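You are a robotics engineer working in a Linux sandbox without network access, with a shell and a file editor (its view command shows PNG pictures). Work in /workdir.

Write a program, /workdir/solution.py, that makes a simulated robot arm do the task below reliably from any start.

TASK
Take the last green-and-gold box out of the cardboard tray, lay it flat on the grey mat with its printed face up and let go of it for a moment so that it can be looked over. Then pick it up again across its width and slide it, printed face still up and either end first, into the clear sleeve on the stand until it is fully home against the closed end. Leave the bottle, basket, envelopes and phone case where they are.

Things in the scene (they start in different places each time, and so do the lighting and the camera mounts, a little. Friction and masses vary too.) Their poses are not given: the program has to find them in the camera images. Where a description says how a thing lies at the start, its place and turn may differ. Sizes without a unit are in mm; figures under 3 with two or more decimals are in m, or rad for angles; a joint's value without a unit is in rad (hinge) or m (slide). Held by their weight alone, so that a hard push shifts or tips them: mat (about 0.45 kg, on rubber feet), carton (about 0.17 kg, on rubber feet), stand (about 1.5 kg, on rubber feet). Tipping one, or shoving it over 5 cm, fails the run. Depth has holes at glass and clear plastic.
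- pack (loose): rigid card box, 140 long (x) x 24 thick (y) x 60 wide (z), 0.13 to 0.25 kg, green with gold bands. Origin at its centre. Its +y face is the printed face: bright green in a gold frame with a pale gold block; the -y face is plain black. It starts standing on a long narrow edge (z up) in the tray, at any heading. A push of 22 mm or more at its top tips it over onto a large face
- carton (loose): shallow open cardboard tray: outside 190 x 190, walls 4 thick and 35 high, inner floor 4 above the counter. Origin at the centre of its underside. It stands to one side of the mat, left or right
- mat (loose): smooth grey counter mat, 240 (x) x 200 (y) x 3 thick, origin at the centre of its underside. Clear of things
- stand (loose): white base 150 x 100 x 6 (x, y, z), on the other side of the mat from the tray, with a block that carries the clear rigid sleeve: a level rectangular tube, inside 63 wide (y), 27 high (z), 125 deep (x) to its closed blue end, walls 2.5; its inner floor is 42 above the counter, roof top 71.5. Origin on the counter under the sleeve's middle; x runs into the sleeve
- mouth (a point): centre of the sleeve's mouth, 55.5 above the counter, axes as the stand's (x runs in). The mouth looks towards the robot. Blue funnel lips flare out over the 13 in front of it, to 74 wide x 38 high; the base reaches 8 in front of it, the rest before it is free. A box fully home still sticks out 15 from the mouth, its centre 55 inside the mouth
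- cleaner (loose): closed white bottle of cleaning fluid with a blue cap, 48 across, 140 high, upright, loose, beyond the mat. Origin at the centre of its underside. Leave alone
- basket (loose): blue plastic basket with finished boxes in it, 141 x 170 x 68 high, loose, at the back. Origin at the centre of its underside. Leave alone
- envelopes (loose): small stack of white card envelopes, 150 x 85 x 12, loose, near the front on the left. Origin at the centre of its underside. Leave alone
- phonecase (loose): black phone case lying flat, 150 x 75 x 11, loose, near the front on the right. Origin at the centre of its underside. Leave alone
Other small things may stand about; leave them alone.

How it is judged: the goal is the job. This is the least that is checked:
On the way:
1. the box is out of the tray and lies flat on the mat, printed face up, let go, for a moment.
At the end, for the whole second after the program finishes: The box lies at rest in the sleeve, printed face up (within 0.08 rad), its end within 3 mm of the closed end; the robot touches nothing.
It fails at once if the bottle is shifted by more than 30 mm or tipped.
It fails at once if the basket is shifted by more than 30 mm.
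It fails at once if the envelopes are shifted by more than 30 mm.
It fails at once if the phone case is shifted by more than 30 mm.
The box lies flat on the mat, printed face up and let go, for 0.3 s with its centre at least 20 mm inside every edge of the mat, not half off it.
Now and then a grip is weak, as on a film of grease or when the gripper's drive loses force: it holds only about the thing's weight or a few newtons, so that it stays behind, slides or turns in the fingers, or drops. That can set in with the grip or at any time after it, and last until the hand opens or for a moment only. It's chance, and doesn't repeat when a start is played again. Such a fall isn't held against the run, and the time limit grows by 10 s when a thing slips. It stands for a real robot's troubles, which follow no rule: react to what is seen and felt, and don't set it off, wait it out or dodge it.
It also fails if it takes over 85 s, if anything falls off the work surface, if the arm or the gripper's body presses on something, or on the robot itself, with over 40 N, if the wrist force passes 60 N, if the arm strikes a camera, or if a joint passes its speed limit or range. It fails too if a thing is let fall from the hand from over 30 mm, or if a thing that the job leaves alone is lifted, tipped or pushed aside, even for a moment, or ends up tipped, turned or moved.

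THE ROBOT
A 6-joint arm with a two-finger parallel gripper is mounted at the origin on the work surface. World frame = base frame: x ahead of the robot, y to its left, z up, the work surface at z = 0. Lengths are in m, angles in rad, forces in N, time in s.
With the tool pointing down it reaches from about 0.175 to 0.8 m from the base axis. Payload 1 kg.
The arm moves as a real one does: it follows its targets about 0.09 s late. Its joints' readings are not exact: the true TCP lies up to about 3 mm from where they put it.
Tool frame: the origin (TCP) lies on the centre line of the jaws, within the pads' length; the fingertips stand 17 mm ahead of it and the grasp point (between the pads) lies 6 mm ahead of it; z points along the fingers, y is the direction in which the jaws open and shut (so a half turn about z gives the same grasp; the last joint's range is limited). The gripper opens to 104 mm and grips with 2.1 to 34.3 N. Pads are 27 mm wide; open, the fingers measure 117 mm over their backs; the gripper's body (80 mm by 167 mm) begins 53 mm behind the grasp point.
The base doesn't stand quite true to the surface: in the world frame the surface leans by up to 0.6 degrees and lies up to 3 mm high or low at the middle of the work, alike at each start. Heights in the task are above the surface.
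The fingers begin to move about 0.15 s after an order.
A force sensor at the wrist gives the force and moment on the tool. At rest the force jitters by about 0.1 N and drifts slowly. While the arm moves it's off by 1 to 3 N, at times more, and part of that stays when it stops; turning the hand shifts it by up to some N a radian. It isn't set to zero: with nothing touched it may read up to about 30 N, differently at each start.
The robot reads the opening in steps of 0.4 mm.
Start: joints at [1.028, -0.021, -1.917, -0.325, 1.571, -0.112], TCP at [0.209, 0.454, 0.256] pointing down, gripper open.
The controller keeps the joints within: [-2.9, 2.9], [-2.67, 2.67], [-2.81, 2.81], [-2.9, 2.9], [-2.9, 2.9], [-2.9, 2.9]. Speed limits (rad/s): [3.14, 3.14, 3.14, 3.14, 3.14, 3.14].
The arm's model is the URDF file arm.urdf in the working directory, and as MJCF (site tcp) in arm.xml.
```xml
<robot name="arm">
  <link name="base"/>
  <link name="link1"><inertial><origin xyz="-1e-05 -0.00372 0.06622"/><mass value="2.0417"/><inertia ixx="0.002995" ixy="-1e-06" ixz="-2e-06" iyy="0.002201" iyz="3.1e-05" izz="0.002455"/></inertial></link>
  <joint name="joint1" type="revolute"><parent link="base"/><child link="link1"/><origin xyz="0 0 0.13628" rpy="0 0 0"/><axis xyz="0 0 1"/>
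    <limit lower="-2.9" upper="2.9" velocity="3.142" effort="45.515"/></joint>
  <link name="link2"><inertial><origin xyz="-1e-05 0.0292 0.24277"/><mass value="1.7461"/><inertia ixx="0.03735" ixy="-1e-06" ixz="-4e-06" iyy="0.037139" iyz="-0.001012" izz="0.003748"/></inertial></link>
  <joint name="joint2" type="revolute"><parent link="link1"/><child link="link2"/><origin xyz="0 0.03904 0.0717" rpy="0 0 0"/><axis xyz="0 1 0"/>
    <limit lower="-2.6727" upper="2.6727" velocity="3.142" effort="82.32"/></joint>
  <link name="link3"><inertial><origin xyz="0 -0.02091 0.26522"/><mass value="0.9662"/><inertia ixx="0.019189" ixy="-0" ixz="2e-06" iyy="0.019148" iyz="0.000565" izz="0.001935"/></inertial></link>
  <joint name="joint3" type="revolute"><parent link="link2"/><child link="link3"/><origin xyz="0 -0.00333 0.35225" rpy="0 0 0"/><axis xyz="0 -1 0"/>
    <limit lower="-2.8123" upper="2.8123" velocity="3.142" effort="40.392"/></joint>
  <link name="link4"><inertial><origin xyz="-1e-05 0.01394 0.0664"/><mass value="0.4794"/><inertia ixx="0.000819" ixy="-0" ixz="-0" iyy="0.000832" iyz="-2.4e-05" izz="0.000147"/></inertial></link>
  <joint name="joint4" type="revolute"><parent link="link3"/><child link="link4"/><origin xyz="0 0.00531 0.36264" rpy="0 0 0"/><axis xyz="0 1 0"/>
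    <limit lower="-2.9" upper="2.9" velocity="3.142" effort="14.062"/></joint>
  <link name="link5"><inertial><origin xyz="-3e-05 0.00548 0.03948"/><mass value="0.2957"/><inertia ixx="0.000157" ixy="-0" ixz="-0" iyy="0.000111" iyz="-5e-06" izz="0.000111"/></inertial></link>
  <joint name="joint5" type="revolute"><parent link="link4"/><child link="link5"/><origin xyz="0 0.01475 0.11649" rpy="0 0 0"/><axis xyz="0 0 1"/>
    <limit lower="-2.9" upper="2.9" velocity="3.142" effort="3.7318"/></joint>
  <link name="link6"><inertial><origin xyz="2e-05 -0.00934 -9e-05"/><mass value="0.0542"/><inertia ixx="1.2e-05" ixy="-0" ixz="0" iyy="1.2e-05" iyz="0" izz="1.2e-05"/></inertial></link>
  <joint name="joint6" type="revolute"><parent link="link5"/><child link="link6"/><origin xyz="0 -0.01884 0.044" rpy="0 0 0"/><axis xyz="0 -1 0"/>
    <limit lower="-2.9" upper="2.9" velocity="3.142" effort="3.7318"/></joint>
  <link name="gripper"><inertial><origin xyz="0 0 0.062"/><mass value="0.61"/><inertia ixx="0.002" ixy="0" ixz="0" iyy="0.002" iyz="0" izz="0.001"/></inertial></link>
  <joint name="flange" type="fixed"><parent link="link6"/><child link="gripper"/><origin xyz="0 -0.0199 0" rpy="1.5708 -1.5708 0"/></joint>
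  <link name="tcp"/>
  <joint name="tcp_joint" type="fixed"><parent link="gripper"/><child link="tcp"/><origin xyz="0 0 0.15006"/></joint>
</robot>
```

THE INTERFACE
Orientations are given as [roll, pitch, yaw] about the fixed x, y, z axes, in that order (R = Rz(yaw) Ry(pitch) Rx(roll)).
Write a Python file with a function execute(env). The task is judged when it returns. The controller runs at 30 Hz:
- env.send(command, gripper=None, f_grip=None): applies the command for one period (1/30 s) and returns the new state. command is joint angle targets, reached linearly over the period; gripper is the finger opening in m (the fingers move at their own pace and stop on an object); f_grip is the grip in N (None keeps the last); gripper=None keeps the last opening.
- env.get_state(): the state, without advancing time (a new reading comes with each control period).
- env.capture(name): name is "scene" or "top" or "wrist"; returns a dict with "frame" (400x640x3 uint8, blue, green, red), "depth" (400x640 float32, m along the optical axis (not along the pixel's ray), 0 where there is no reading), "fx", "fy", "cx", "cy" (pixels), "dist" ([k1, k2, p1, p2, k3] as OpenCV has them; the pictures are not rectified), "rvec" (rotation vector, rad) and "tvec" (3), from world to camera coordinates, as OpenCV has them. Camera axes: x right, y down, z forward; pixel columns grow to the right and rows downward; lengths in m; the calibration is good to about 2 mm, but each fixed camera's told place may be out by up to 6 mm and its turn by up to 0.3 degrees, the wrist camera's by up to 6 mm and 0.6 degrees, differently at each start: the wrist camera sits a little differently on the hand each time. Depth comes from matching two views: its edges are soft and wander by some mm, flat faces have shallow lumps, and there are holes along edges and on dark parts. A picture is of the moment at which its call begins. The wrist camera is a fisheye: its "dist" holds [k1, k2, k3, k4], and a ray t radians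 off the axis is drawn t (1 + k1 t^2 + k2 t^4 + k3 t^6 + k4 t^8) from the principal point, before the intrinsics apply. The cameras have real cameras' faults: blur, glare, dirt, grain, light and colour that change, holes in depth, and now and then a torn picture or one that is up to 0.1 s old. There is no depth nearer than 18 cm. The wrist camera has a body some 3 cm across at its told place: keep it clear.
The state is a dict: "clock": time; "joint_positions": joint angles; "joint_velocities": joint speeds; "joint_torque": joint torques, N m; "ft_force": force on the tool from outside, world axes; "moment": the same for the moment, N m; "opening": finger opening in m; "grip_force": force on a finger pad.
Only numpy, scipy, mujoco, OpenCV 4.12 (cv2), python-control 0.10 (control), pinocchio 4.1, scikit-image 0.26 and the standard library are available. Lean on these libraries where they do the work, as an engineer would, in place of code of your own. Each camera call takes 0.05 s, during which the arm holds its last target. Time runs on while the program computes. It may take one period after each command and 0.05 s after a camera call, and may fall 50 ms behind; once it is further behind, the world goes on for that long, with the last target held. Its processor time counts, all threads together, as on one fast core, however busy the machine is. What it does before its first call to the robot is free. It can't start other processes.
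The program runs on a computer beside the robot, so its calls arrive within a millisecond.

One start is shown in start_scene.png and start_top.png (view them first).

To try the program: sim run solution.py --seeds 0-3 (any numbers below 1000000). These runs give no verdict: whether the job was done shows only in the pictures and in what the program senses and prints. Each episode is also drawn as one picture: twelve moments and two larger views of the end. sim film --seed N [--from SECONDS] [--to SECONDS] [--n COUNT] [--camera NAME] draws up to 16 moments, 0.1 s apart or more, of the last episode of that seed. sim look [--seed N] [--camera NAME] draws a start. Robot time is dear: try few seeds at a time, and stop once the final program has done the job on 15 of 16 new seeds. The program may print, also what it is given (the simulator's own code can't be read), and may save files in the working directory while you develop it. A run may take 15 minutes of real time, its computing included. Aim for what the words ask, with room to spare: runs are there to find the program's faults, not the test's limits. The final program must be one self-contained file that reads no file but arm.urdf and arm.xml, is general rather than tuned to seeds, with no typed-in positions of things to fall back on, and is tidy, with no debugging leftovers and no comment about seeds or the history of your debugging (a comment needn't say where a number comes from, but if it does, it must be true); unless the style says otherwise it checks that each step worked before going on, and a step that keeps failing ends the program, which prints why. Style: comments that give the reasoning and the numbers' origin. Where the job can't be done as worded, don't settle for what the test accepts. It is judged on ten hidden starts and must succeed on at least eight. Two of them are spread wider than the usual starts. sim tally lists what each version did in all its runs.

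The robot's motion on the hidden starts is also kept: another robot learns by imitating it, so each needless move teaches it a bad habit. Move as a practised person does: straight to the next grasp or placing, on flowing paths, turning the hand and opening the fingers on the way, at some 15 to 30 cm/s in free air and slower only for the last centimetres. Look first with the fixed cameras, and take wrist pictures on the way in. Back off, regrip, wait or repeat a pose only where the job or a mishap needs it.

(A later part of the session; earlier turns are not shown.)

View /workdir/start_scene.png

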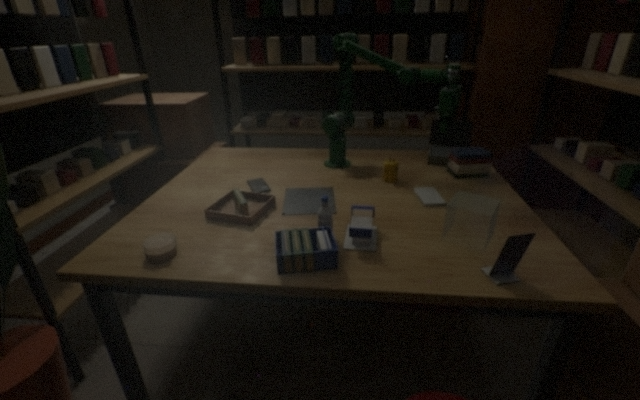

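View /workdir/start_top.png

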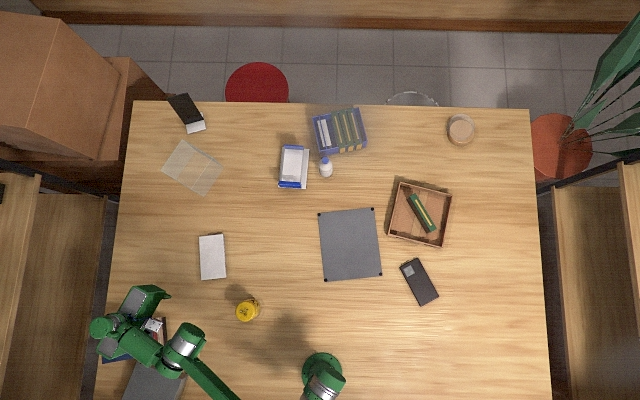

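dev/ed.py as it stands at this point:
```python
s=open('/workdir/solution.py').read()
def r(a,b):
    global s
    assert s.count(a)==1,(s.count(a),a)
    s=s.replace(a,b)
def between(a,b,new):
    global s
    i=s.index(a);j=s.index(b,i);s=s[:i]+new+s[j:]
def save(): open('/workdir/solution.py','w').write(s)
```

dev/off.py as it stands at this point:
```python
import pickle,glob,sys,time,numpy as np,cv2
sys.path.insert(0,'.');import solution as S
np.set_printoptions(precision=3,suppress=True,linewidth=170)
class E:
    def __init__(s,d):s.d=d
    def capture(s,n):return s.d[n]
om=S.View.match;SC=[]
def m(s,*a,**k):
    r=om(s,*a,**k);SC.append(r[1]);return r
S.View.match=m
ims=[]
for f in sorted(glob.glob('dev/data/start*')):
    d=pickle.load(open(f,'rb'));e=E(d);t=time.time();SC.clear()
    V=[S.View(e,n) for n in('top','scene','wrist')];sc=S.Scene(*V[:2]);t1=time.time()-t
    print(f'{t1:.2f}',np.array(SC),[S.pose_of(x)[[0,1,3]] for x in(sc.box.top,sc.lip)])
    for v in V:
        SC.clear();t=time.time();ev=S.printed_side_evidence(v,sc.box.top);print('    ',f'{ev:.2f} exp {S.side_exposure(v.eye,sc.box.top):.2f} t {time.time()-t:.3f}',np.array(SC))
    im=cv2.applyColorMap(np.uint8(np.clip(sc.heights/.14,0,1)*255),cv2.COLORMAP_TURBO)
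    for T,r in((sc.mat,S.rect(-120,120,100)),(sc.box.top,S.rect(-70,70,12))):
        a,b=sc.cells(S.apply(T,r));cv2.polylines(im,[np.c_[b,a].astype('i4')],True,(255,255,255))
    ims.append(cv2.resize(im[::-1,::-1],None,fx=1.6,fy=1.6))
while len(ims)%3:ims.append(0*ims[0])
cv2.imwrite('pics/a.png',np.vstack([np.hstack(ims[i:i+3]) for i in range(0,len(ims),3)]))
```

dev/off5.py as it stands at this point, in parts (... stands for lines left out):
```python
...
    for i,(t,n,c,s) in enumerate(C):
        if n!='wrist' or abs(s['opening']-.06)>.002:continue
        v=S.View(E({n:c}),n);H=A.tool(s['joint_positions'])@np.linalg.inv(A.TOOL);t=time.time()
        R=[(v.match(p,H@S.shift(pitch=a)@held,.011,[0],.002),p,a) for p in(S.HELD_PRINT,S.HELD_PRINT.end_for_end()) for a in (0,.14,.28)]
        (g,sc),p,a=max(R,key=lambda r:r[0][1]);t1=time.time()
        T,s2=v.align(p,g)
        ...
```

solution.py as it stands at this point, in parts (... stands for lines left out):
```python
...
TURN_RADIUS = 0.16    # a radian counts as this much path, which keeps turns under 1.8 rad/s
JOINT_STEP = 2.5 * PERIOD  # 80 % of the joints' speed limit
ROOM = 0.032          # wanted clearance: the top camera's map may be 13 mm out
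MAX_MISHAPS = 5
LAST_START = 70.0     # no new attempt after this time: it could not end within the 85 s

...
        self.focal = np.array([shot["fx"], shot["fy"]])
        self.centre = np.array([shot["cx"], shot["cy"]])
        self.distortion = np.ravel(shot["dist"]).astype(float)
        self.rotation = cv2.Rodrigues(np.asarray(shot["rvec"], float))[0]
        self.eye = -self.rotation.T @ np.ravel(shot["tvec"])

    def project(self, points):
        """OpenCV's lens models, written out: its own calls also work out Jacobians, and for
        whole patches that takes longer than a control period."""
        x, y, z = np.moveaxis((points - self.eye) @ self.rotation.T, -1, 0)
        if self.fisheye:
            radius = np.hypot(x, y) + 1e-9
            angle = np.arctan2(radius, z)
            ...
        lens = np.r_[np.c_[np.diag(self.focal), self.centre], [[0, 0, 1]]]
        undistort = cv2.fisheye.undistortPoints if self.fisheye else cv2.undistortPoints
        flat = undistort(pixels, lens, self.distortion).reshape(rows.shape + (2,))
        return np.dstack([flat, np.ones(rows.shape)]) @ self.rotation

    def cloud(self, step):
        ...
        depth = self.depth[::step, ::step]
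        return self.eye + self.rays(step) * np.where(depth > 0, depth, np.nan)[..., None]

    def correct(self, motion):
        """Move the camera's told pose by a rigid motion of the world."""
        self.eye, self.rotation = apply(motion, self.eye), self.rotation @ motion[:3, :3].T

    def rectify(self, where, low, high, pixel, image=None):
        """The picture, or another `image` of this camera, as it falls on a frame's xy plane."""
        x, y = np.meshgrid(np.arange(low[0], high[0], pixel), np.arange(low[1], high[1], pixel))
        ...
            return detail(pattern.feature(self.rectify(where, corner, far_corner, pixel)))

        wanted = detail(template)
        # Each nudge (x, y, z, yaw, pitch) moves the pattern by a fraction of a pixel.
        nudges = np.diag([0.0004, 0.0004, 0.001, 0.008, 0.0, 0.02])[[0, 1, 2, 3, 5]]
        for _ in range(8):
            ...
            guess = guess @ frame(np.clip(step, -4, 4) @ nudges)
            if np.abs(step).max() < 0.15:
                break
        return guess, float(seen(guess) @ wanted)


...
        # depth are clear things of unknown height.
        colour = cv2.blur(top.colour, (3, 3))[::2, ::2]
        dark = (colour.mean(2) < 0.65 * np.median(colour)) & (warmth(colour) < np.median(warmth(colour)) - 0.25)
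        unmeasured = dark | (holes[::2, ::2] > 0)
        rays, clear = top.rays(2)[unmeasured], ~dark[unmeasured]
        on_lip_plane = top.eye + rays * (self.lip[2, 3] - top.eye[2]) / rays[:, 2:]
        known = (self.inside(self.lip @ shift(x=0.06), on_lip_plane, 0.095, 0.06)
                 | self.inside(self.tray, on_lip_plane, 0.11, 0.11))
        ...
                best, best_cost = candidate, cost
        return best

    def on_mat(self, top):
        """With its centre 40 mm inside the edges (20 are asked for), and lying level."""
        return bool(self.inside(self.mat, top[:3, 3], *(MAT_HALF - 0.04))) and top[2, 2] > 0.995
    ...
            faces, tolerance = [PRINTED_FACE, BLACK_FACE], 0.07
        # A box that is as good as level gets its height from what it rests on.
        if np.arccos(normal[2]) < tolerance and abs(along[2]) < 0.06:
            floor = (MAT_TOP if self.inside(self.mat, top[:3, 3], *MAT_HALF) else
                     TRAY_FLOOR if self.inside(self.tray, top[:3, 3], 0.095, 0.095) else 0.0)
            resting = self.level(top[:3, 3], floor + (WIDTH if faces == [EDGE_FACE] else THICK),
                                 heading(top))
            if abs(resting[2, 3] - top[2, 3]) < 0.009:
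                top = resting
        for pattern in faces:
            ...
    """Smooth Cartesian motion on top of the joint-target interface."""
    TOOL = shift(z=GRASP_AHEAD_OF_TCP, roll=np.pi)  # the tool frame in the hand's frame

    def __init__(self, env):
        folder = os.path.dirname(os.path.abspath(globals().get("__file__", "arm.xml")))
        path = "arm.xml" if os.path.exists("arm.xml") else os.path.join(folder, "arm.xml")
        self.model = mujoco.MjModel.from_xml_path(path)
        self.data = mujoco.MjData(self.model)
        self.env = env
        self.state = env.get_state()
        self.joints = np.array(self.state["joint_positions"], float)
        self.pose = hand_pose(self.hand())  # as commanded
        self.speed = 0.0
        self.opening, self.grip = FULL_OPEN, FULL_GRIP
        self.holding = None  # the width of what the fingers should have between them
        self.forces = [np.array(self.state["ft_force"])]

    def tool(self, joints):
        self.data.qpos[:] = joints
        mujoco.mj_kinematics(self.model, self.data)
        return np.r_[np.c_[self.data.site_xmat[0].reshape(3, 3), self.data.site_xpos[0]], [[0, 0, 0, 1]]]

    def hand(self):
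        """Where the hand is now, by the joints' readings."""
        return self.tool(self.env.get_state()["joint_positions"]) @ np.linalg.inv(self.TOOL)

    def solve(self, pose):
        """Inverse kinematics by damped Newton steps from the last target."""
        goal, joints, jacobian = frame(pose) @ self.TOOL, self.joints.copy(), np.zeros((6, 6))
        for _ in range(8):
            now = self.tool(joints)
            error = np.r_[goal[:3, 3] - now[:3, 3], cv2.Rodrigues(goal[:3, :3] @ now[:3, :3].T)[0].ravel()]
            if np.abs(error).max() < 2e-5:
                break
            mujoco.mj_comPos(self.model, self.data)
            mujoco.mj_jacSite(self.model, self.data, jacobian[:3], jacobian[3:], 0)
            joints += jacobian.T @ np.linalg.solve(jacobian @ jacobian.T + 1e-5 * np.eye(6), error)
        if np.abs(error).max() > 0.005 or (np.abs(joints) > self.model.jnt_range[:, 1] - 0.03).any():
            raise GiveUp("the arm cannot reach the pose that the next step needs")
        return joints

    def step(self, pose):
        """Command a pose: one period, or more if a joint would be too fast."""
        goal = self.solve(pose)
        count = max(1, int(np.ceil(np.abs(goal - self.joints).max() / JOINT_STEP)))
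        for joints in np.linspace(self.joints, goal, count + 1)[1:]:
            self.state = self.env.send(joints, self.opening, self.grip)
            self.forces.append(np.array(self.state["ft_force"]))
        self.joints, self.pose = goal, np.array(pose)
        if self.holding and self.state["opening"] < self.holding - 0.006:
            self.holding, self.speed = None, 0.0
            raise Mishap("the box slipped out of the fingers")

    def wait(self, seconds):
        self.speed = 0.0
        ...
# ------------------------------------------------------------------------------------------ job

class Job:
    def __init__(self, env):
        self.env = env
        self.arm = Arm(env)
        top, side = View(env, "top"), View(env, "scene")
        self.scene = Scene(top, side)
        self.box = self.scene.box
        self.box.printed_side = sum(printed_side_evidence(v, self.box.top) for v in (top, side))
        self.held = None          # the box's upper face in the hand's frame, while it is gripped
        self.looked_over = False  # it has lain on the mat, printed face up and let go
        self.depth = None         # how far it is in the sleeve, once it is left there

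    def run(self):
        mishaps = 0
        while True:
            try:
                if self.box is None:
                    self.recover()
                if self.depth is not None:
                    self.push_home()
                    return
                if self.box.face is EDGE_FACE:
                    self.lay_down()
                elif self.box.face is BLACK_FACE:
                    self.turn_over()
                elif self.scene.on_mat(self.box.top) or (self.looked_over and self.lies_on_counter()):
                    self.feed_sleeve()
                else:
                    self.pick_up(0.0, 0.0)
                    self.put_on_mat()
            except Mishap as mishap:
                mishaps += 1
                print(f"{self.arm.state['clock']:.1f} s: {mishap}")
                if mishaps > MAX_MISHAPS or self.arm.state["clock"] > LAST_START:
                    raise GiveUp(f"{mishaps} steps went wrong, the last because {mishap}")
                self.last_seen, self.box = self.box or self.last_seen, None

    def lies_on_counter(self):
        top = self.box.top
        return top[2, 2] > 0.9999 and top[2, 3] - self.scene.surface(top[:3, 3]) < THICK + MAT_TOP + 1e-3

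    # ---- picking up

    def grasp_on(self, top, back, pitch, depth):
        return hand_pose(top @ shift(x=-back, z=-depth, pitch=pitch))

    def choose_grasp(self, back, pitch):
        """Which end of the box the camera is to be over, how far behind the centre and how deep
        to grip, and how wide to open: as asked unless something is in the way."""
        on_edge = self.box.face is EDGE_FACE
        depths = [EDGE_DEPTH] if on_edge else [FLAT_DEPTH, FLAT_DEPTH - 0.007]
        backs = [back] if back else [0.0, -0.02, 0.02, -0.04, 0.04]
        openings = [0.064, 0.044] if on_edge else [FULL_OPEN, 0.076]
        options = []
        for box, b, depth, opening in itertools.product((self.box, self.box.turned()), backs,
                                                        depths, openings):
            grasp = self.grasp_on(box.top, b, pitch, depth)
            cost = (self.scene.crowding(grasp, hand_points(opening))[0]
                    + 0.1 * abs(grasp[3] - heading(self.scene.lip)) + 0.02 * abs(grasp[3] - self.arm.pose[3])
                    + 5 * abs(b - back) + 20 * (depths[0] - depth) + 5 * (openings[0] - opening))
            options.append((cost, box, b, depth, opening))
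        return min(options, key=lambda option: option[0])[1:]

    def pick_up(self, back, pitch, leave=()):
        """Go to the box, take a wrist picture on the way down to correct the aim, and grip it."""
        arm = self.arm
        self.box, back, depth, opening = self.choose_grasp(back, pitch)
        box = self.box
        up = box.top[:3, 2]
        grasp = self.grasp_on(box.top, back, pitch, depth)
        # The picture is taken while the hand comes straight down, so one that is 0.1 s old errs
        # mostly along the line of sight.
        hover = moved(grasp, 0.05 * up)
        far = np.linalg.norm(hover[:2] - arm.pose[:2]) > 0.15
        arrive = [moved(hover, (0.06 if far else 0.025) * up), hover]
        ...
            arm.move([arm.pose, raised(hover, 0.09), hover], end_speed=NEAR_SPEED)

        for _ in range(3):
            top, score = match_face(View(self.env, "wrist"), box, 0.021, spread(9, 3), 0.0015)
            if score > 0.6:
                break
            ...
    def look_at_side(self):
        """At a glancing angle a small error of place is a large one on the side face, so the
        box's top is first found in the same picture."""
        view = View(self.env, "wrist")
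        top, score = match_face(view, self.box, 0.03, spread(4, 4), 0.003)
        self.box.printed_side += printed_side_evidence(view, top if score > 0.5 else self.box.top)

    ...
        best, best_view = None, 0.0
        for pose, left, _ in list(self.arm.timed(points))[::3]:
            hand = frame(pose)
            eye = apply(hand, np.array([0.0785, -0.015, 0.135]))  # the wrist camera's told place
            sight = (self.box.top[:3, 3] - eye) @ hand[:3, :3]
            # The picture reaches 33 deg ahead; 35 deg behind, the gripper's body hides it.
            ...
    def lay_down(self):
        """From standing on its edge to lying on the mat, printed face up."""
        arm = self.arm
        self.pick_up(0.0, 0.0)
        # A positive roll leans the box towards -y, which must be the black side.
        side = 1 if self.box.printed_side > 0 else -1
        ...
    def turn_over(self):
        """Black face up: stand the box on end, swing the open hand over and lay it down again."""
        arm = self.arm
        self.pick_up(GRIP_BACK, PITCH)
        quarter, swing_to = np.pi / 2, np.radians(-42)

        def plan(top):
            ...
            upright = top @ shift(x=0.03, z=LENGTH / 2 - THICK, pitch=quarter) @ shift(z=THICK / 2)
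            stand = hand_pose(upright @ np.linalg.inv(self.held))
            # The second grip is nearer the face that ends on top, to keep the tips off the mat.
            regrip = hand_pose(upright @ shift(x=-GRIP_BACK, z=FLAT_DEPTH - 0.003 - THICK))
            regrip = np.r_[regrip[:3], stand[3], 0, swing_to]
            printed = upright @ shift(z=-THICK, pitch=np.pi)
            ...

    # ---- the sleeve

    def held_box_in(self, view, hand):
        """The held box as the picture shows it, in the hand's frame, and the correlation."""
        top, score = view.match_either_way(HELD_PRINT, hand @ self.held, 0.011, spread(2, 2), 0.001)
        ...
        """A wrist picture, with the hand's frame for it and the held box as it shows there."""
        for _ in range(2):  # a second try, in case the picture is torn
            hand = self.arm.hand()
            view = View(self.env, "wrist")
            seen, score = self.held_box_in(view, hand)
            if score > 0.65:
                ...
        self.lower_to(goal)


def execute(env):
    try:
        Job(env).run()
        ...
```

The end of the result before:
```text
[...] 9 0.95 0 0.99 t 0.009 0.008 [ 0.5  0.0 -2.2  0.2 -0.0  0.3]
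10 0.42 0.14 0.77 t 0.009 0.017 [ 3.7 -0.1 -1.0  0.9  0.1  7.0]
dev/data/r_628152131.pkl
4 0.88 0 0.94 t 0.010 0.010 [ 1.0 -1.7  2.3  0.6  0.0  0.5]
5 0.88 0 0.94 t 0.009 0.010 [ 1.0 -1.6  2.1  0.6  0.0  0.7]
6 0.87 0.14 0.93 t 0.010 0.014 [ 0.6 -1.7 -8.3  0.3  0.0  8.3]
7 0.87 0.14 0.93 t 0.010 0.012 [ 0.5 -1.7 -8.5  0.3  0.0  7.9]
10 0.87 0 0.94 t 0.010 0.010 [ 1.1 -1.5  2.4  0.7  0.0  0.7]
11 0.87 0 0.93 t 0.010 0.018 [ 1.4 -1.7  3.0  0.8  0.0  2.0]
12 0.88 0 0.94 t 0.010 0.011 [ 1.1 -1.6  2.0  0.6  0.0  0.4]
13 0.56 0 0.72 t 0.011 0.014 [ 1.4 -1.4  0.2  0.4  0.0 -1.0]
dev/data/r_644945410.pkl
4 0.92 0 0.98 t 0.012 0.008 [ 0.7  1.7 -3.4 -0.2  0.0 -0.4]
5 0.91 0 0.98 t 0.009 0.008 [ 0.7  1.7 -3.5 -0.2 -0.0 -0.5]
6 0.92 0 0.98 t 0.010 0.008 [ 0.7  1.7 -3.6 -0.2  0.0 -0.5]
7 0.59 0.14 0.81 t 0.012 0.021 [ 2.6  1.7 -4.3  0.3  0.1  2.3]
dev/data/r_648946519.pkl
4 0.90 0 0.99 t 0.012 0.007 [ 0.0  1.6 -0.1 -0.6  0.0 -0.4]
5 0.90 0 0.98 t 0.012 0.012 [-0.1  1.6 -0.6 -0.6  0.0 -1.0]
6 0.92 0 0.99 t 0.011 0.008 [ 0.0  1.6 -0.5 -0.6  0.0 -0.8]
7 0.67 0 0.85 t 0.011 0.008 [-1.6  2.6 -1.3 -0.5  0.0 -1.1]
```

```bash
cd /workdir; cat > dev/off6.py <<'E'
exec(open('dev/off5.py').read().split('for f in')[0])
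for f in sys.argv[1:]:
    C=pickle.load(open(f,'rb'))['c'];o=[]
    for i,(t,n,c,s) in enumerate(C):
        if n!='wrist':continue
        v=S.View(E({n:c}),n);H=A.tool(s['joint_positions'])@np.linalg.inv(A.TOOL)
        e=S.apply(np.linalg.inv(H),v.eye)*1e3;o.append(f"{i}:{np.linalg.norm(e-[78.5,-15.05,134.8]):.1f}")
    print(f,*o)
E
python dev/off6.py dev/data/r_* dev/data/g_*; sed -i 's/for a in (0,.14,.28)/for a in (0,)/' dev/off5.py; python dev/off5.py dev/data/r_624* dev/data/r_628*
```

```text
dev/data/r_510136703.pkl 2:5.5 3:0.1 4:0.1 5:0.1 6:0.1 7:3.6 8:0.1
dev/data/r_514917598.pkl 2:0.0 3:0.1 4:0.1 5:0.1 6:0.1 7:0.1 8:0.1
dev/data/r_624753432.pkl 2:0.1 3:0.1 4:0.1 5:0.1 6:0.1 7:0.1 8:0.1 9:0.0 10:0.1 11:0.1 12:0.1
dev/data/r_624821215.pkl 2:0.0 3:0.1 4:0.1 5:0.1 6:4.3 7:0.1 8:0.1 9:0.1 10:0.1 11:0.1 12:0.0 13:0.1 14:0.1 15:0.0 16:0.1
dev/data/r_626849019.pkl 2:0.1 3:0.1 5:0.1 6:0.1 7:0.1 8:0.1 9:0.1 10:0.1 11:0.1
dev/data/r_628152131.pkl 2:0.1 3:0.0 4:0.1 5:0.1 6:0.1 7:0.1 8:0.1 9:0.1 10:0.1 11:0.1 12:0.1 13:0.1 14:0.1
dev/data/r_644945410.pkl 2:0.1 3:0.1 4:0.1 5:0.1 6:0.1 7:0.1 8:0.1
dev/data/r_648946519.pkl 2:12.4 3:0.1 4:0.1 5:0.1 6:0.1 7:2.0 8:0.1
dev/data/g_5845.pkl 2:0.0 3:0.1 4:0.1 5:0.0 6:0.0 7:0.0 8:0.0 9:0.0 10:0.0 13:0.0 14:0.0 15:0.1 16:0.1 17:0.1 18:0.1 19:0.1 20:0.1 21:0.1 22:0.0 25:0.1 26:0.1 27:0.1 28:0.1
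dev/data/g_6259.pkl 2:0.0 3:0.1 4:0.0 5:0.0 6:0.1 7:0.0 8:0.0 9:0.1 10:0.1 13:0.1 14:0.1 15:0.1 16:0.1 17:0.1 18:0.1 19:0.1 20:0.1 21:0.1 22:0.1 25:0.1 26:0.1 27:0.1 28:0.1 29:0.1 30:0.1
dev/data/r_624753432.pkl
4 0.83 0 0.99 t 0.007 0.013 [ 0.0  0.1 -8.0  0.5 -0.0  0.9]
5 0.68 0 0.99 t 0.004 0.019 [ -0.2   0.1 -11.8   0.4  -0.0   4.4]
8 0.83 0 0.99 t 0.004 0.010 [ 0.5 -0.1 -7.6  0.2 -0.0  0.8]
9 0.83 0 0.99 t 0.003 0.010 [ 0.5 -0.1 -7.8  0.2 -0.0  0.7]
10 0.81 0 0.99 t 0.003 0.010 [ 0.5 -0.1 -7.9  0.2 -0.0  0.6]
11 0.31 0 0.44 t 0.004 0.019 [-2.2 -1.2 -6.4 -0.3  0.2 -2.2]
dev/data/r_624821215.pkl
4 0.87 0 0.99 t 0.004 0.013 [ 0.2 -1.4 -7.2  0.0 -0.0 -0.8]
5 0.87 0 0.99 t 0.003 0.012 [ 0.2 -1.4 -7.4  0.0 -0.0 -0.8]
6 0.45 0 0.61 t 0.003 0.019 [  1.9  -0.3 -16.6  -0.7   0.3   0.7]
7 0.46 0 0.98 t 0.004 0.020 [ -0.9  -1.5 -17.7  -0.5   0.0   4.8]
12 0.87 0 0.98 t 0.004 0.009 [ 0.3 -1.4 -5.0  0.4 -0.0 -0.5]
13 0.87 0 0.98 t 0.003 0.010 [ 0.3 -1.4 -5.2  0.3 -0.0 -0.3]
14 0.87 0 0.98 t 0.004 0.009 [ 0.3 -1.4 -5.1  0.4 -0.0 -0.3]
15 0.61 0 0.76 t 0.004 0.019 [-0.2 -1.4 -5.6  0.2  0.0 -2.4]
dev/data/r_628152131.pkl
4 0.88 0 0.94 t 0.004 0.010 [ 1.0 -1.7  2.3  0.6  0.0  0.5]
5 0.88 0 0.94 t 0.004 0.010 [ 1.0 -1.6  2.1  0.6  0.0  0.7]
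6 0.65 0 0.92 t 0.004 0.019 [ -0.3  -1.5 -10.0  -0.0   0.0   5.2]
7 0.64 0 0.92 t 0.003 0.018 [-0.2 -1.6 -9.7 -0.0  0.0  5.6]
10 0.87 0 0.94 t 0.004 0.010 [ 1.1 -1.5  2.4  0.7  0.0  0.7]
11 0.87 0 0.93 t 0.003 0.018 [ 1.4 -1.7  3.0  0.8  0.0  2.0]
12 0.88 0 0.94 t 0.003 0.009 [ 1.1 -1.6  2.0  0.6  0.0  0.4]
13 0.56 0 0.72 t 0.003 0.013 [ 1.4 -1.4  0.2  0.4  0.0 -1.0]
```

```bash
cd /workdir; python - <<'E'
import sys;sys.path.insert(0,'dev');from ed import *
between("        # Each nudge (x, y, z","        return guess, float(seen","""        middle = shift(x=(corner[0] + far_corner[0]) / 2)

        def nudged(where, change):
            return where @ middle @ frame(change) @ np.linalg.inv(middle)

        # Each nudge (x, y, z, yaw, pitch) moves the pattern by a fraction of a pixel.
        nudges = np.diag([0.0004, 0.0004, 0.0015, 0.012, 0.0, 0.05])[[0, 1, 2, 3, 5]]
        for _ in range(10):
            now = seen(guess)
            slopes = np.column_stack([seen(nudged(guess, nudge)) - now for nudge in nudges])
            step = np.linalg.lstsq(slopes, wanted / max(now @ wanted, 0.5) - now, rcond=None)[0]
            guess = nudged(guess, np.clip(step, -4, 4) @ nudges)
            if np.abs(step).max() < 0.08:
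                break
""")
between('''    def correct(self, motion)''','    def rectify(self','')
r('''        self.rotation = cv2.Rodrigues(np.asarray(shot["rvec"], float))[0]
        self.eye = -self.rotation.T @ np.ravel(shot["tvec"])
''','''        rotation = cv2.Rodrigues(np.asarray(shot["rvec"], float))[0]
        self.camera = np.eye(4)  # the camera's frame in the world
        self.camera[:3] = np.c_[rotation.T, -rotation.T @ np.ravel(shot["tvec"])]

    @property
    def eye(self):
        return self.camera[:3, 3]
''')
r("(points - self.eye) @ self.rotation.T","(points - self.eye) @ self.camera[:3, :3]")
r("np.ones(rows.shape)]) @ self.rotation","np.ones(rows.shape)]) @ self.camera[:3, :3].T")

# scene
r('''        unmeasured = dark | (holes[::2, ::2] > 0)
        rays, clear = top.rays(2)[unmeasured], ~dark[unmeasured]
''','''        clear = holes[::2, ::2] * ~dark
        clear = cv2.morphologyEx(clear, cv2.MORPH_OPEN, np.ones((4, 4))) > 0  # 25 mm or larger
        rays, clear = top.rays(2)[dark | clear], clear[dark | clear]
''')
r('''    def on_mat(self''','''    def resting(self, place, height, yaw):
        """The upper face of a box of this height that rests level on whatever is there."""
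        place = np.r_[place[:2], 0]
        floor = (MAT_TOP if self.inside(self.mat, place, *MAT_HALF) else
                 TRAY_FLOOR if self.inside(self.tray, place, 0.095, 0.095) else 0.0)
        return self.level(place, floor + height, yaw)

    def on_mat(self''')
between("            floor = (MAT_TOP if self.inside(self.mat, top","            if abs(resting","""            resting = self.resting(top[:3, 3], WIDTH if faces[0] is EDGE_FACE else THICK, heading(top))
""")

# job
between("    def __init__(self, env):\n        self.env = env\n        self.arm","    # ---- picking up",'''    def __init__(self, env):
        self.env = env
        self.arm = Arm(env)
        top, side, wrist = (View(env, name) for name in ("top", "scene", "wrist"))
        # The wrist camera's frame in the hand's, as told and (once a gripped box has shown the
        # difference) as it is.
        self.told_mount = relative(self.arm.hand(), wrist.camera)
        self.mount = None
        self.scene = Scene(top, side)
        self.box = self.scene.box  # where it lies or last lay
        self.box.printed_side = sum(printed_side_evidence(v, self.box.top) for v in (top, side))
        self.held = None           # the box's upper face in the hand's frame, while it is gripped
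        self.end_for_end = False   # which way its print points in the hand
        self.looked_over = False   # it has lain on the mat, printed face up and let go
        self.depth = None          # how far it is in the sleeve, once it is left there

    def run(self):
        mishaps, lost = 0, False
        while True:
            try:
                if lost:
                    self.recover()
                    lost = False
                if self.depth is not None:
                    self.push_home()
                    return
                if self.box.face is EDGE_FACE:
                    self.lay_down()
                elif self.box.face is BLACK_FACE:
                    self.turn_over()
                elif self.looked_over or self.scene.on_mat(self.box.top):
                    self.feed_sleeve()
                else:
                    self.pick_up(0.0)
                    self.put_on_mat()
            except Mishap as mishap:
                mishaps, lost = mishaps + 1, True
                print(f"{self.arm.state['clock']:.1f} s: {mishap}")
                if mishaps > MAX_MISHAPS or self.arm.state["clock"] > LAST_START:
                    raise GiveUp(f"{mishaps} steps went wrong; the last: {mishap}")

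    def wrist_view(self):
        """A wrist picture and the hand's frame at its moment, which may be 0.1 s ago."""
        view = View(self.env, "wrist")
        hand = view.camera @ np.linalg.inv(self.told_mount)
        if self.mount is not None:
            view.camera = hand @ self.mount
        return view, hand

''')
between("    def choose_grasp(","        options = []",'''    def choose_grasp(self, pitch, backs):
        """Which end of the box the camera is to be over, how far behind the centre and how deep
        to grip, and how wide to open: the first of each, unless something is in the way."""
        on_edge = self.box.face is EDGE_FACE
        depths = [EDGE_DEPTH] if on_edge else [FLAT_DEPTH, FLAT_DEPTH - 0.007]
        openings = [0.064, 0.052] if on_edge else [FULL_OPEN, 0.076]
''')
r("5 * abs(b - back)","5 * abs(b - backs[0])")
r("def pick_up(self, back, pitch, leave=()):","def pick_up(self, pitch, backs=(0.0, -0.02, 0.02, -0.04, 0.04), leave=()):")
r("self.choose_grasp(back, pitch)","self.choose_grasp(pitch, backs)")
r('''        # The picture is taken while the hand comes straight down, so one that is 0.1 s old errs
        # mostly along the line of sight.
''','')
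r('match_face(View(self.env, "wrist"), box, 0.021','match_face(self.wrist_view()[0], box, 0.021')
r('''        view = View(self.env, "wrist")
        top, score = match_face(view, self.box''','''        view = self.wrist_view()[0]
        top, score = match_face(view, self.box''')
r("eye = apply(hand, np.array([0.0785, -0.015, 0.135]))  # the wrist camera's told place","eye = (hand @ self.told_mount)[:3, 3]")
r("self.pick_up(0.0, 0.0)\n        # A pos","self.pick_up(0.0)\n        # A pos")
r("""        self.pick_up(GRIP_BACK, PITCH)
        quarter, swing_to = np.pi / 2, np.radians(-42)""","""        # Gripped 30 mm from the end that comes up, the box clears the gripper's body.
        back, quarter, swing_to = 0.04, np.pi / 2, np.radians(-42)
        self.pick_up(PITCH, [back])""")
r("upright @ shift(x=-GRIP_BACK,","upright @ shift(x=-back,")

between("    def held_box_in(","def execute(env)",'''    def as_held(self, pattern):
        return pattern.end_for_end() if self.end_for_end else pattern

    def see_held_box(self):
        """A wrist picture, and the held box's frame in the hand as that picture shows it."""
        for _ in range(2):  # a second try, in case the picture is torn
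            view, hand = self.wrist_view()
            for pivot in (0.0, 0.17, -0.17):
                guess = hand @ shift(pitch=pivot) @ self.held
                tries = [view.match(pattern, guess, 0.012, [0], 0.002)
                         for pattern in (HELD_PRINT, HELD_PRINT.end_for_end())]
                way = int(tries[1][1] > tries[0][1])
                top, score = view.align(HELD_PRINT.end_for_end() if way else HELD_PRINT, tries[way][0])
                if score > 0.8:
                    self.end_for_end = bool(way)
                    return view, relative(hand, top)
        raise Mishap("the box has turned or slid far in the fingers")

    def measure_grip(self):
        """Update `held` from a wrist picture; returns the picture and how far an end has moved."""
        view, seen = self.see_held_box()
        x, _, z, _, _, pitch = pose_of(seen)
        seen = shift(x=x, z=z, pitch=pitch)  # the jaws allow it no other freedom
        ends = np.array([[-LENGTH / 2, 0, 0], [LENGTH / 2, 0, 0]])
        change = np.linalg.norm(apply(seen, ends) - apply(self.held, ends), axis=1).max()
        self.held = seen
        return view, change

    def calibrate_mount(self):
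        """The box lies flat on the mat, centred and squared by the jaws, so if it seems to be
        aside, turned, or too high or low, the camera is."""
        seen = self.see_held_box()[1]
        x, y, z, yaw = pose_of(relative(self.held, seen))[:4]
        self.mount = (self.held @ shift(x=x) @ np.linalg.inv(self.held @ shift(x, y, z, yaw))
                      @ self.told_mount)
        self.held = self.mount @ relative(self.told_mount, seen)

    def feeding_pose(self, depth):
        """The hand's pose when the box's nose is `depth` inside the mouth."""
        top = self.scene.lip @ shift(x=depth - LENGTH / 2, z=THICK / 2 - LIP_PLANE)
        return hand_pose(top @ np.linalg.inv(self.held))

    def feed_sleeve(self, leave=()):
        """Grip the flat box and slide it into the sleeve as far as the fingers can go."""
        arm, scene = self.arm, self.scene
        self.pick_up(PITCH, [GRIP_BACK, GRIP_BACK + 0.02, GRIP_BACK + 0.04], leave)
        if not self.looked_over:
            self.put_on_mat()
            return
        if self.mount is None and scene.on_mat(self.box.top):
            self.calibrate_mount()
        else:
            self.measure_grip()

        # The hand curves into line with the sleeve and has the box's nose 25 mm from the lips
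        # when the funnel is looked at.
        line_up = [self.feeding_pose(-LIP - gap) for gap in (0.055, 0.025)]
        lift = max(line_up[0][2] - arm.pose[2], 0.04)
        if scene.inside(scene.tray, arm.pose[:3], 0.15, 0.15):
            lift += 0.03
        arm.move(scene.route([arm.pose, raised(arm.pose, lift)], line_up, self.carried_points()),
                 end_speed=0.06)

        for _ in range(5):
            view, change = self.measure_grip()
            # The hand can make up for a slip if the pads still have 10 mm of the box.
            in_box = pose_of(np.linalg.inv(self.held))
            if abs(in_box[5] - PITCH) > 0.3 or in_box[2] > TIP - 0.007 or in_box[0] > 0.006:
                raise Mishap("the box has slipped too far in the fingers")
            seen, score = view.match(MOUTH, scene.lip, 0.024, spread(3, 1.5), 0.001)
            if score > 0.7:
                # The lip is short, so for the direction the top camera's view of the whole
                # sleeve counts as much.
                scene.lip = scene.level(seen[:3, 3], MOUTH_HEIGHT + LIP_PLANE,
                                        (heading(seen) + heading(scene.lip)) / 2)
                if change < 0.004 and self.slide_in():
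                    break
            arm.move([arm.pose, self.feeding_pose(-LIP - 0.025)], [(1, NEAR_SPEED)])
            arm.wait(0.1)
        else:
            raise Mishap("the box would not enter the sleeve")

        arm.wait(0.1)
        depth = self.depth_in_sleeve()
        if depth is None or depth < LEAST_DEPTH:
            raise Mishap("the box slid back in the fingers instead of into the sleeve")
        arm.release(WIDTH + 0.026)
        self.held, self.depth = None, depth

    def slide_in(self):
        """Feed the box in, giving way to side forces.  False if it is blocked on the way."""
        arm, axes = self.arm, self.scene.lip[:3, :3]
        finger_corner = apply(np.linalg.inv(self.held), np.array([PAD_HALF, 0, -TIP]))
        depth = LENGTH / 2 - max(finger_corner[0], 0.012) - LIP - LIP_GAP
        points = [arm.pose, moved(arm.pose, 0.004 * axes[:, 0]), self.feeding_pose(-LIP - 0.008),
                  self.feeding_pose(-LIP), self.feeding_pose(depth)]
        rest, give = arm.force(8), np.zeros(3)
        for pose, left, arm.speed in arm.timed(points, [(1, 0.06)]):
            arm.step(moved(pose, axes @ give))
            force = (arm.force() - rest) @ axes
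            if -force[0] > 6:  # well short of sliding the 1.5 kg stand
                arm.stop()
                return left < 0.008
            # 0.05 mm a period for each newton above the noise: stable at some 5 N/mm.
            give[1:] += 5e-5 * (force[1:] - np.clip(force[1:], -1.5, 1.5))
            give = np.clip(give, -0.006, 0.006)
        return True

    def depth_in_sleeve(self):
        """How far the box's nose is inside the mouth, by one picture of both; None if it is not
        lying in line with the sleeve."""
        for _ in range(2):
            view = self.wrist_view()[0]
            lip, lip_score = view.match(MOUTH, self.scene.lip, 0.02, [0], 0.001)
            half_in = lip @ shift(z=THICK / 2 - SLEEVE_PLAY / 2 - LIP_PLANE)
            top, score = view.match(self.as_held(SLEEVED_PRINT), half_in, (0.075, 0.003), [0], 0.001)
            if lip_score > 0.6 and score > 0.45:
                return relative(lip, top)[0, 3] + LENGTH / 2
        return None

    def pushing_poses(self):
        """From behind the box to 12 mm past home.  Less than half in, the box sags by the
        sleeve's play; the fingers rise ahead of its rear end, or their friction would wedge it."""
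        def at(depth, drop=0.0):
            return hand_pose(self.scene.lip @ shift(x=depth - LENGTH - FINGER_FRONT, pitch=PITCH,
                                                    z=THICK / 2 - FLAT_DEPTH - LIP_PLANE - drop))

        start, end = self.depth - 0.012, at(SLEEVE_DEPTH + 0.012)  # the camera may be 6 mm out
        if self.depth > LENGTH / 2:
            return [at(start), end]
        sag = SLEEVE_PLAY * (LENGTH - self.depth) / self.depth
        return [at(start, sag + 0.003), at(self.depth + 0.022), at(self.depth + 0.04), end]

    def push_home(self):
        """Go behind the box, narrow the fingers and push until the closed end is felt."""
        arm, forward = self.arm, self.scene.lip[:3, 0]
        for limit in (4.5, 8.0, 11.0):
            behind, *onward = self.pushing_poses()
            from_above = [raised(behind, 0.07)] if arm.pose[2] - behind[2] > 0.04 else []
            for left in arm.follow([arm.pose, *from_above, behind]):
                if left < 0.008:  # they begin to close 0.15 s later, when they are past the box
                    arm.opening = 0.034
            arm.wait(0.1)

            rest, felt = arm.force(3), False
            for left in arm.follow([arm.pose, *onward], [(1, 0.09), (0.019, TOUCH_SPEED)]):
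                # A sagging box takes up to 3 N more.
                if (rest - arm.force(1)) @ forward > limit + (3 if left > 0.06 else 0):
                    felt = True
                    break
            arm.stop()
            depth = self.depth_in_sleeve()
            # The touch says that it has stopped, the picture that it did not jam on the way.
            if felt and depth is not None and depth > SLEEVE_DEPTH - 0.004:
                away = moved(arm.pose, -0.03 * forward)
                arm.move([arm.pose, away, raised(away, 0.04)])
                return
            self.depth = max(depth or 0, self.depth)
        raise Mishap("the box would not go fully home")

    # ---- after a mishap

    def recover(self):
        """Put the box down if it is still held; otherwise look for it from above."""
        arm, scene = self.arm, self.scene
        arm.wait(0.1)
        if arm.holding:
            self.put_down_nearby()
            return
        if self.held is not None:
            self.box.top = frame(arm.pose) @ self.held
        elif self.depth is not None:
            self.box.top = scene.lip
        near = self.box.top[:3, 3]
        self.held, self.depth = None, None
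        arm.release(max(0.064, min(FULL_OPEN, arm.state["opening"] + 0.02)))

        for height, draw_back in ((0.14, 0.03), (0.26, 0.08)):
            bearing = np.arctan2(near[1], near[0])
            yaw = np.clip(arm.pose[3], bearing - 2, bearing + 2)
            look = hand_pose(scene.level(near, height, yaw) @ shift(x=-draw_back))
            arm.move([arm.pose, raised(arm.pose, max(0.0, 0.8 * (look[2] - arm.pose[2]))), look])
            arm.wait(0.1)
            if scene.inside(scene.lip, near, 0.13, 0.04):
                depth = self.depth_in_sleeve()
                if depth is not None and depth > 0.015:
                    self.depth = depth
                    return
            for _ in range(2):
                view = self.wrist_view()[0]
                box = scene.find_box(view, near)
                if box is not None:
                    if box.face is EDGE_FACE:
                        # It most likely still faces as it did; the cameras may overrule that.
                        box.printed_side = (np.clip(self.box.printed_side, -0.15, 0.15)
                                            * (box.top[:3, 1] @ self.box.top[:3, 1])
                                            + printed_side_evidence(view, box.top)
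                                            + printed_side_evidence(View(self.env, "scene"), box.top))
                    self.box = box
                    return
        raise Mishap("the box is nowhere to be seen")

    def put_down_nearby(self):
        """Lower a badly held box at the nearest clear spot on the way back to the mat."""
        arm, scene = self.arm, self.scene
        nose = relative(scene.lip, frame(arm.pose) @ self.held @ shift(x=LENGTH / 2))[:2, 3]
        if nose[0] > -LIP - 0.02 and abs(nose[1]) < 0.03:
            arm.move([arm.pose, moved(arm.pose, (-LIP - 0.025 - nose[0]) * scene.lip[:3, 0])],
                     [(1, NEAR_SPEED)])
        here = frame(arm.pose) @ self.held
        points = np.vstack([self.carried_points(), hand_points(FULL_OPEN)])
        for share in np.linspace(0, 1, 13):
            top = scene.resting(here[:3, 3] + share * (scene.mat[:3, 3] - here[:3, 3]), THICK, heading(here))
            goal = hand_pose(top @ np.linalg.inv(self.held))
            if scene.crowding(raised(goal, 0.003), points)[0] < 0.1:
                break
        if share > 0:
            arm.move(scene.route([arm.pose], [np.r_[goal[:2], arm.pose[2], goal[3:]]], points))
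        self.lower_to(goal)
        self.let_go(Box(top, self.box.face))


''')
r("MAX_MISHAPS = 5","MAX_MISHAPS = 8")
save()
E
sed -i 's/for a in (0,)/for a in (0,)/' dev/off5.py; python dev/off5.py dev/data/r_624* dev/data/r_628*; OMP_NUM_THREADS=1 python dev/off.py >/dev/null
```

View /workdir/pics/a.png

```text
dev/data/r_624753432.pkl
4 0.83 0 0.99 t 0.005 0.013 [ 0.0  0.1 -8.0  0.4 -0.0  0.8]
5 0.68 0 0.99 t 0.003 0.016 [ -0.2   0.1 -11.8   0.4   0.0   4.5]
8 0.83 0 0.99 t 0.003 0.010 [ 0.6 -0.1 -7.6  0.2 -0.0  0.9]
9 0.83 0 0.99 t 0.004 0.012 [ 0.5 -0.1 -7.8  0.2 -0.0  0.8]
10 0.81 0 0.99 t 0.004 0.011 [ 0.5 -0.1 -7.9  0.2 -0.0  0.8]
11 0.31 0 0.51 t 0.003 0.020 [ 2.4  0.2 -9.2  0.4 -0.2 -0.2]
dev/data/r_624821215.pkl
4 0.87 0 0.99 t 0.004 0.008 [ 0.2 -1.4 -7.4  0.0  0.0 -0.9]
5 0.87 0 0.99 t 0.003 0.009 [ 0.2 -1.4 -7.5  0.0  0.0 -1.0]
6 0.45 0 0.62 t 0.003 0.022 [  2.5  -0.2 -16.8  -0.8   0.4   1.3]
7 0.46 0 0.98 t 0.003 0.021 [ -0.2  -1.7 -16.3  -0.2   0.2   7.4]
12 0.87 0 0.98 t 0.003 0.009 [ 0.3 -1.4 -5.0  0.3  0.0 -0.4]
13 0.87 0 0.98 t 0.003 0.007 [ 0.3 -1.4 -5.3  0.3 -0.0 -0.3]
14 0.87 0 0.98 t 0.003 0.007 [ 0.4 -1.4 -5.2  0.3  0.0 -0.2]
15 0.61 0 0.76 t 0.003 0.021 [-0.1 -1.4 -5.6  0.2 -0.0 -2.0]
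dev/data/r_628152131.pkl
4 0.88 0 0.94 t 0.004 0.008 [ 1.0 -1.6  2.2  0.6  0.0  0.5]
5 0.88 0 0.94 t 0.003 0.009 [ 1.0 -1.6  2.2  0.6  0.0  0.7]
6 0.65 0 0.93 t 0.003 0.022 [ 0.4 -1.7 -8.7  0.3  0.0  7.6]
7 0.64 0 0.93 t 0.003 0.022 [ 0.4 -1.7 -8.7  0.3  0.0  7.6]
10 0.87 0 0.94 t 0.003 0.007 [ 1.0 -1.6  2.5  0.7  0.0  0.7]
11 0.87 0 0.93 t 0.004 0.023 [ 1.4 -1.7  3.2  0.9  0.0  2.1]
12 0.88 0 0.94 t 0.004 0.008 [ 1.1 -1.6  2.0  0.7  0.0  0.4]
13 0.56 0 0.72 t 0.003 0.015 [ 1.4 -1.4  0.1  0.4 -0.0 -1.2]
```

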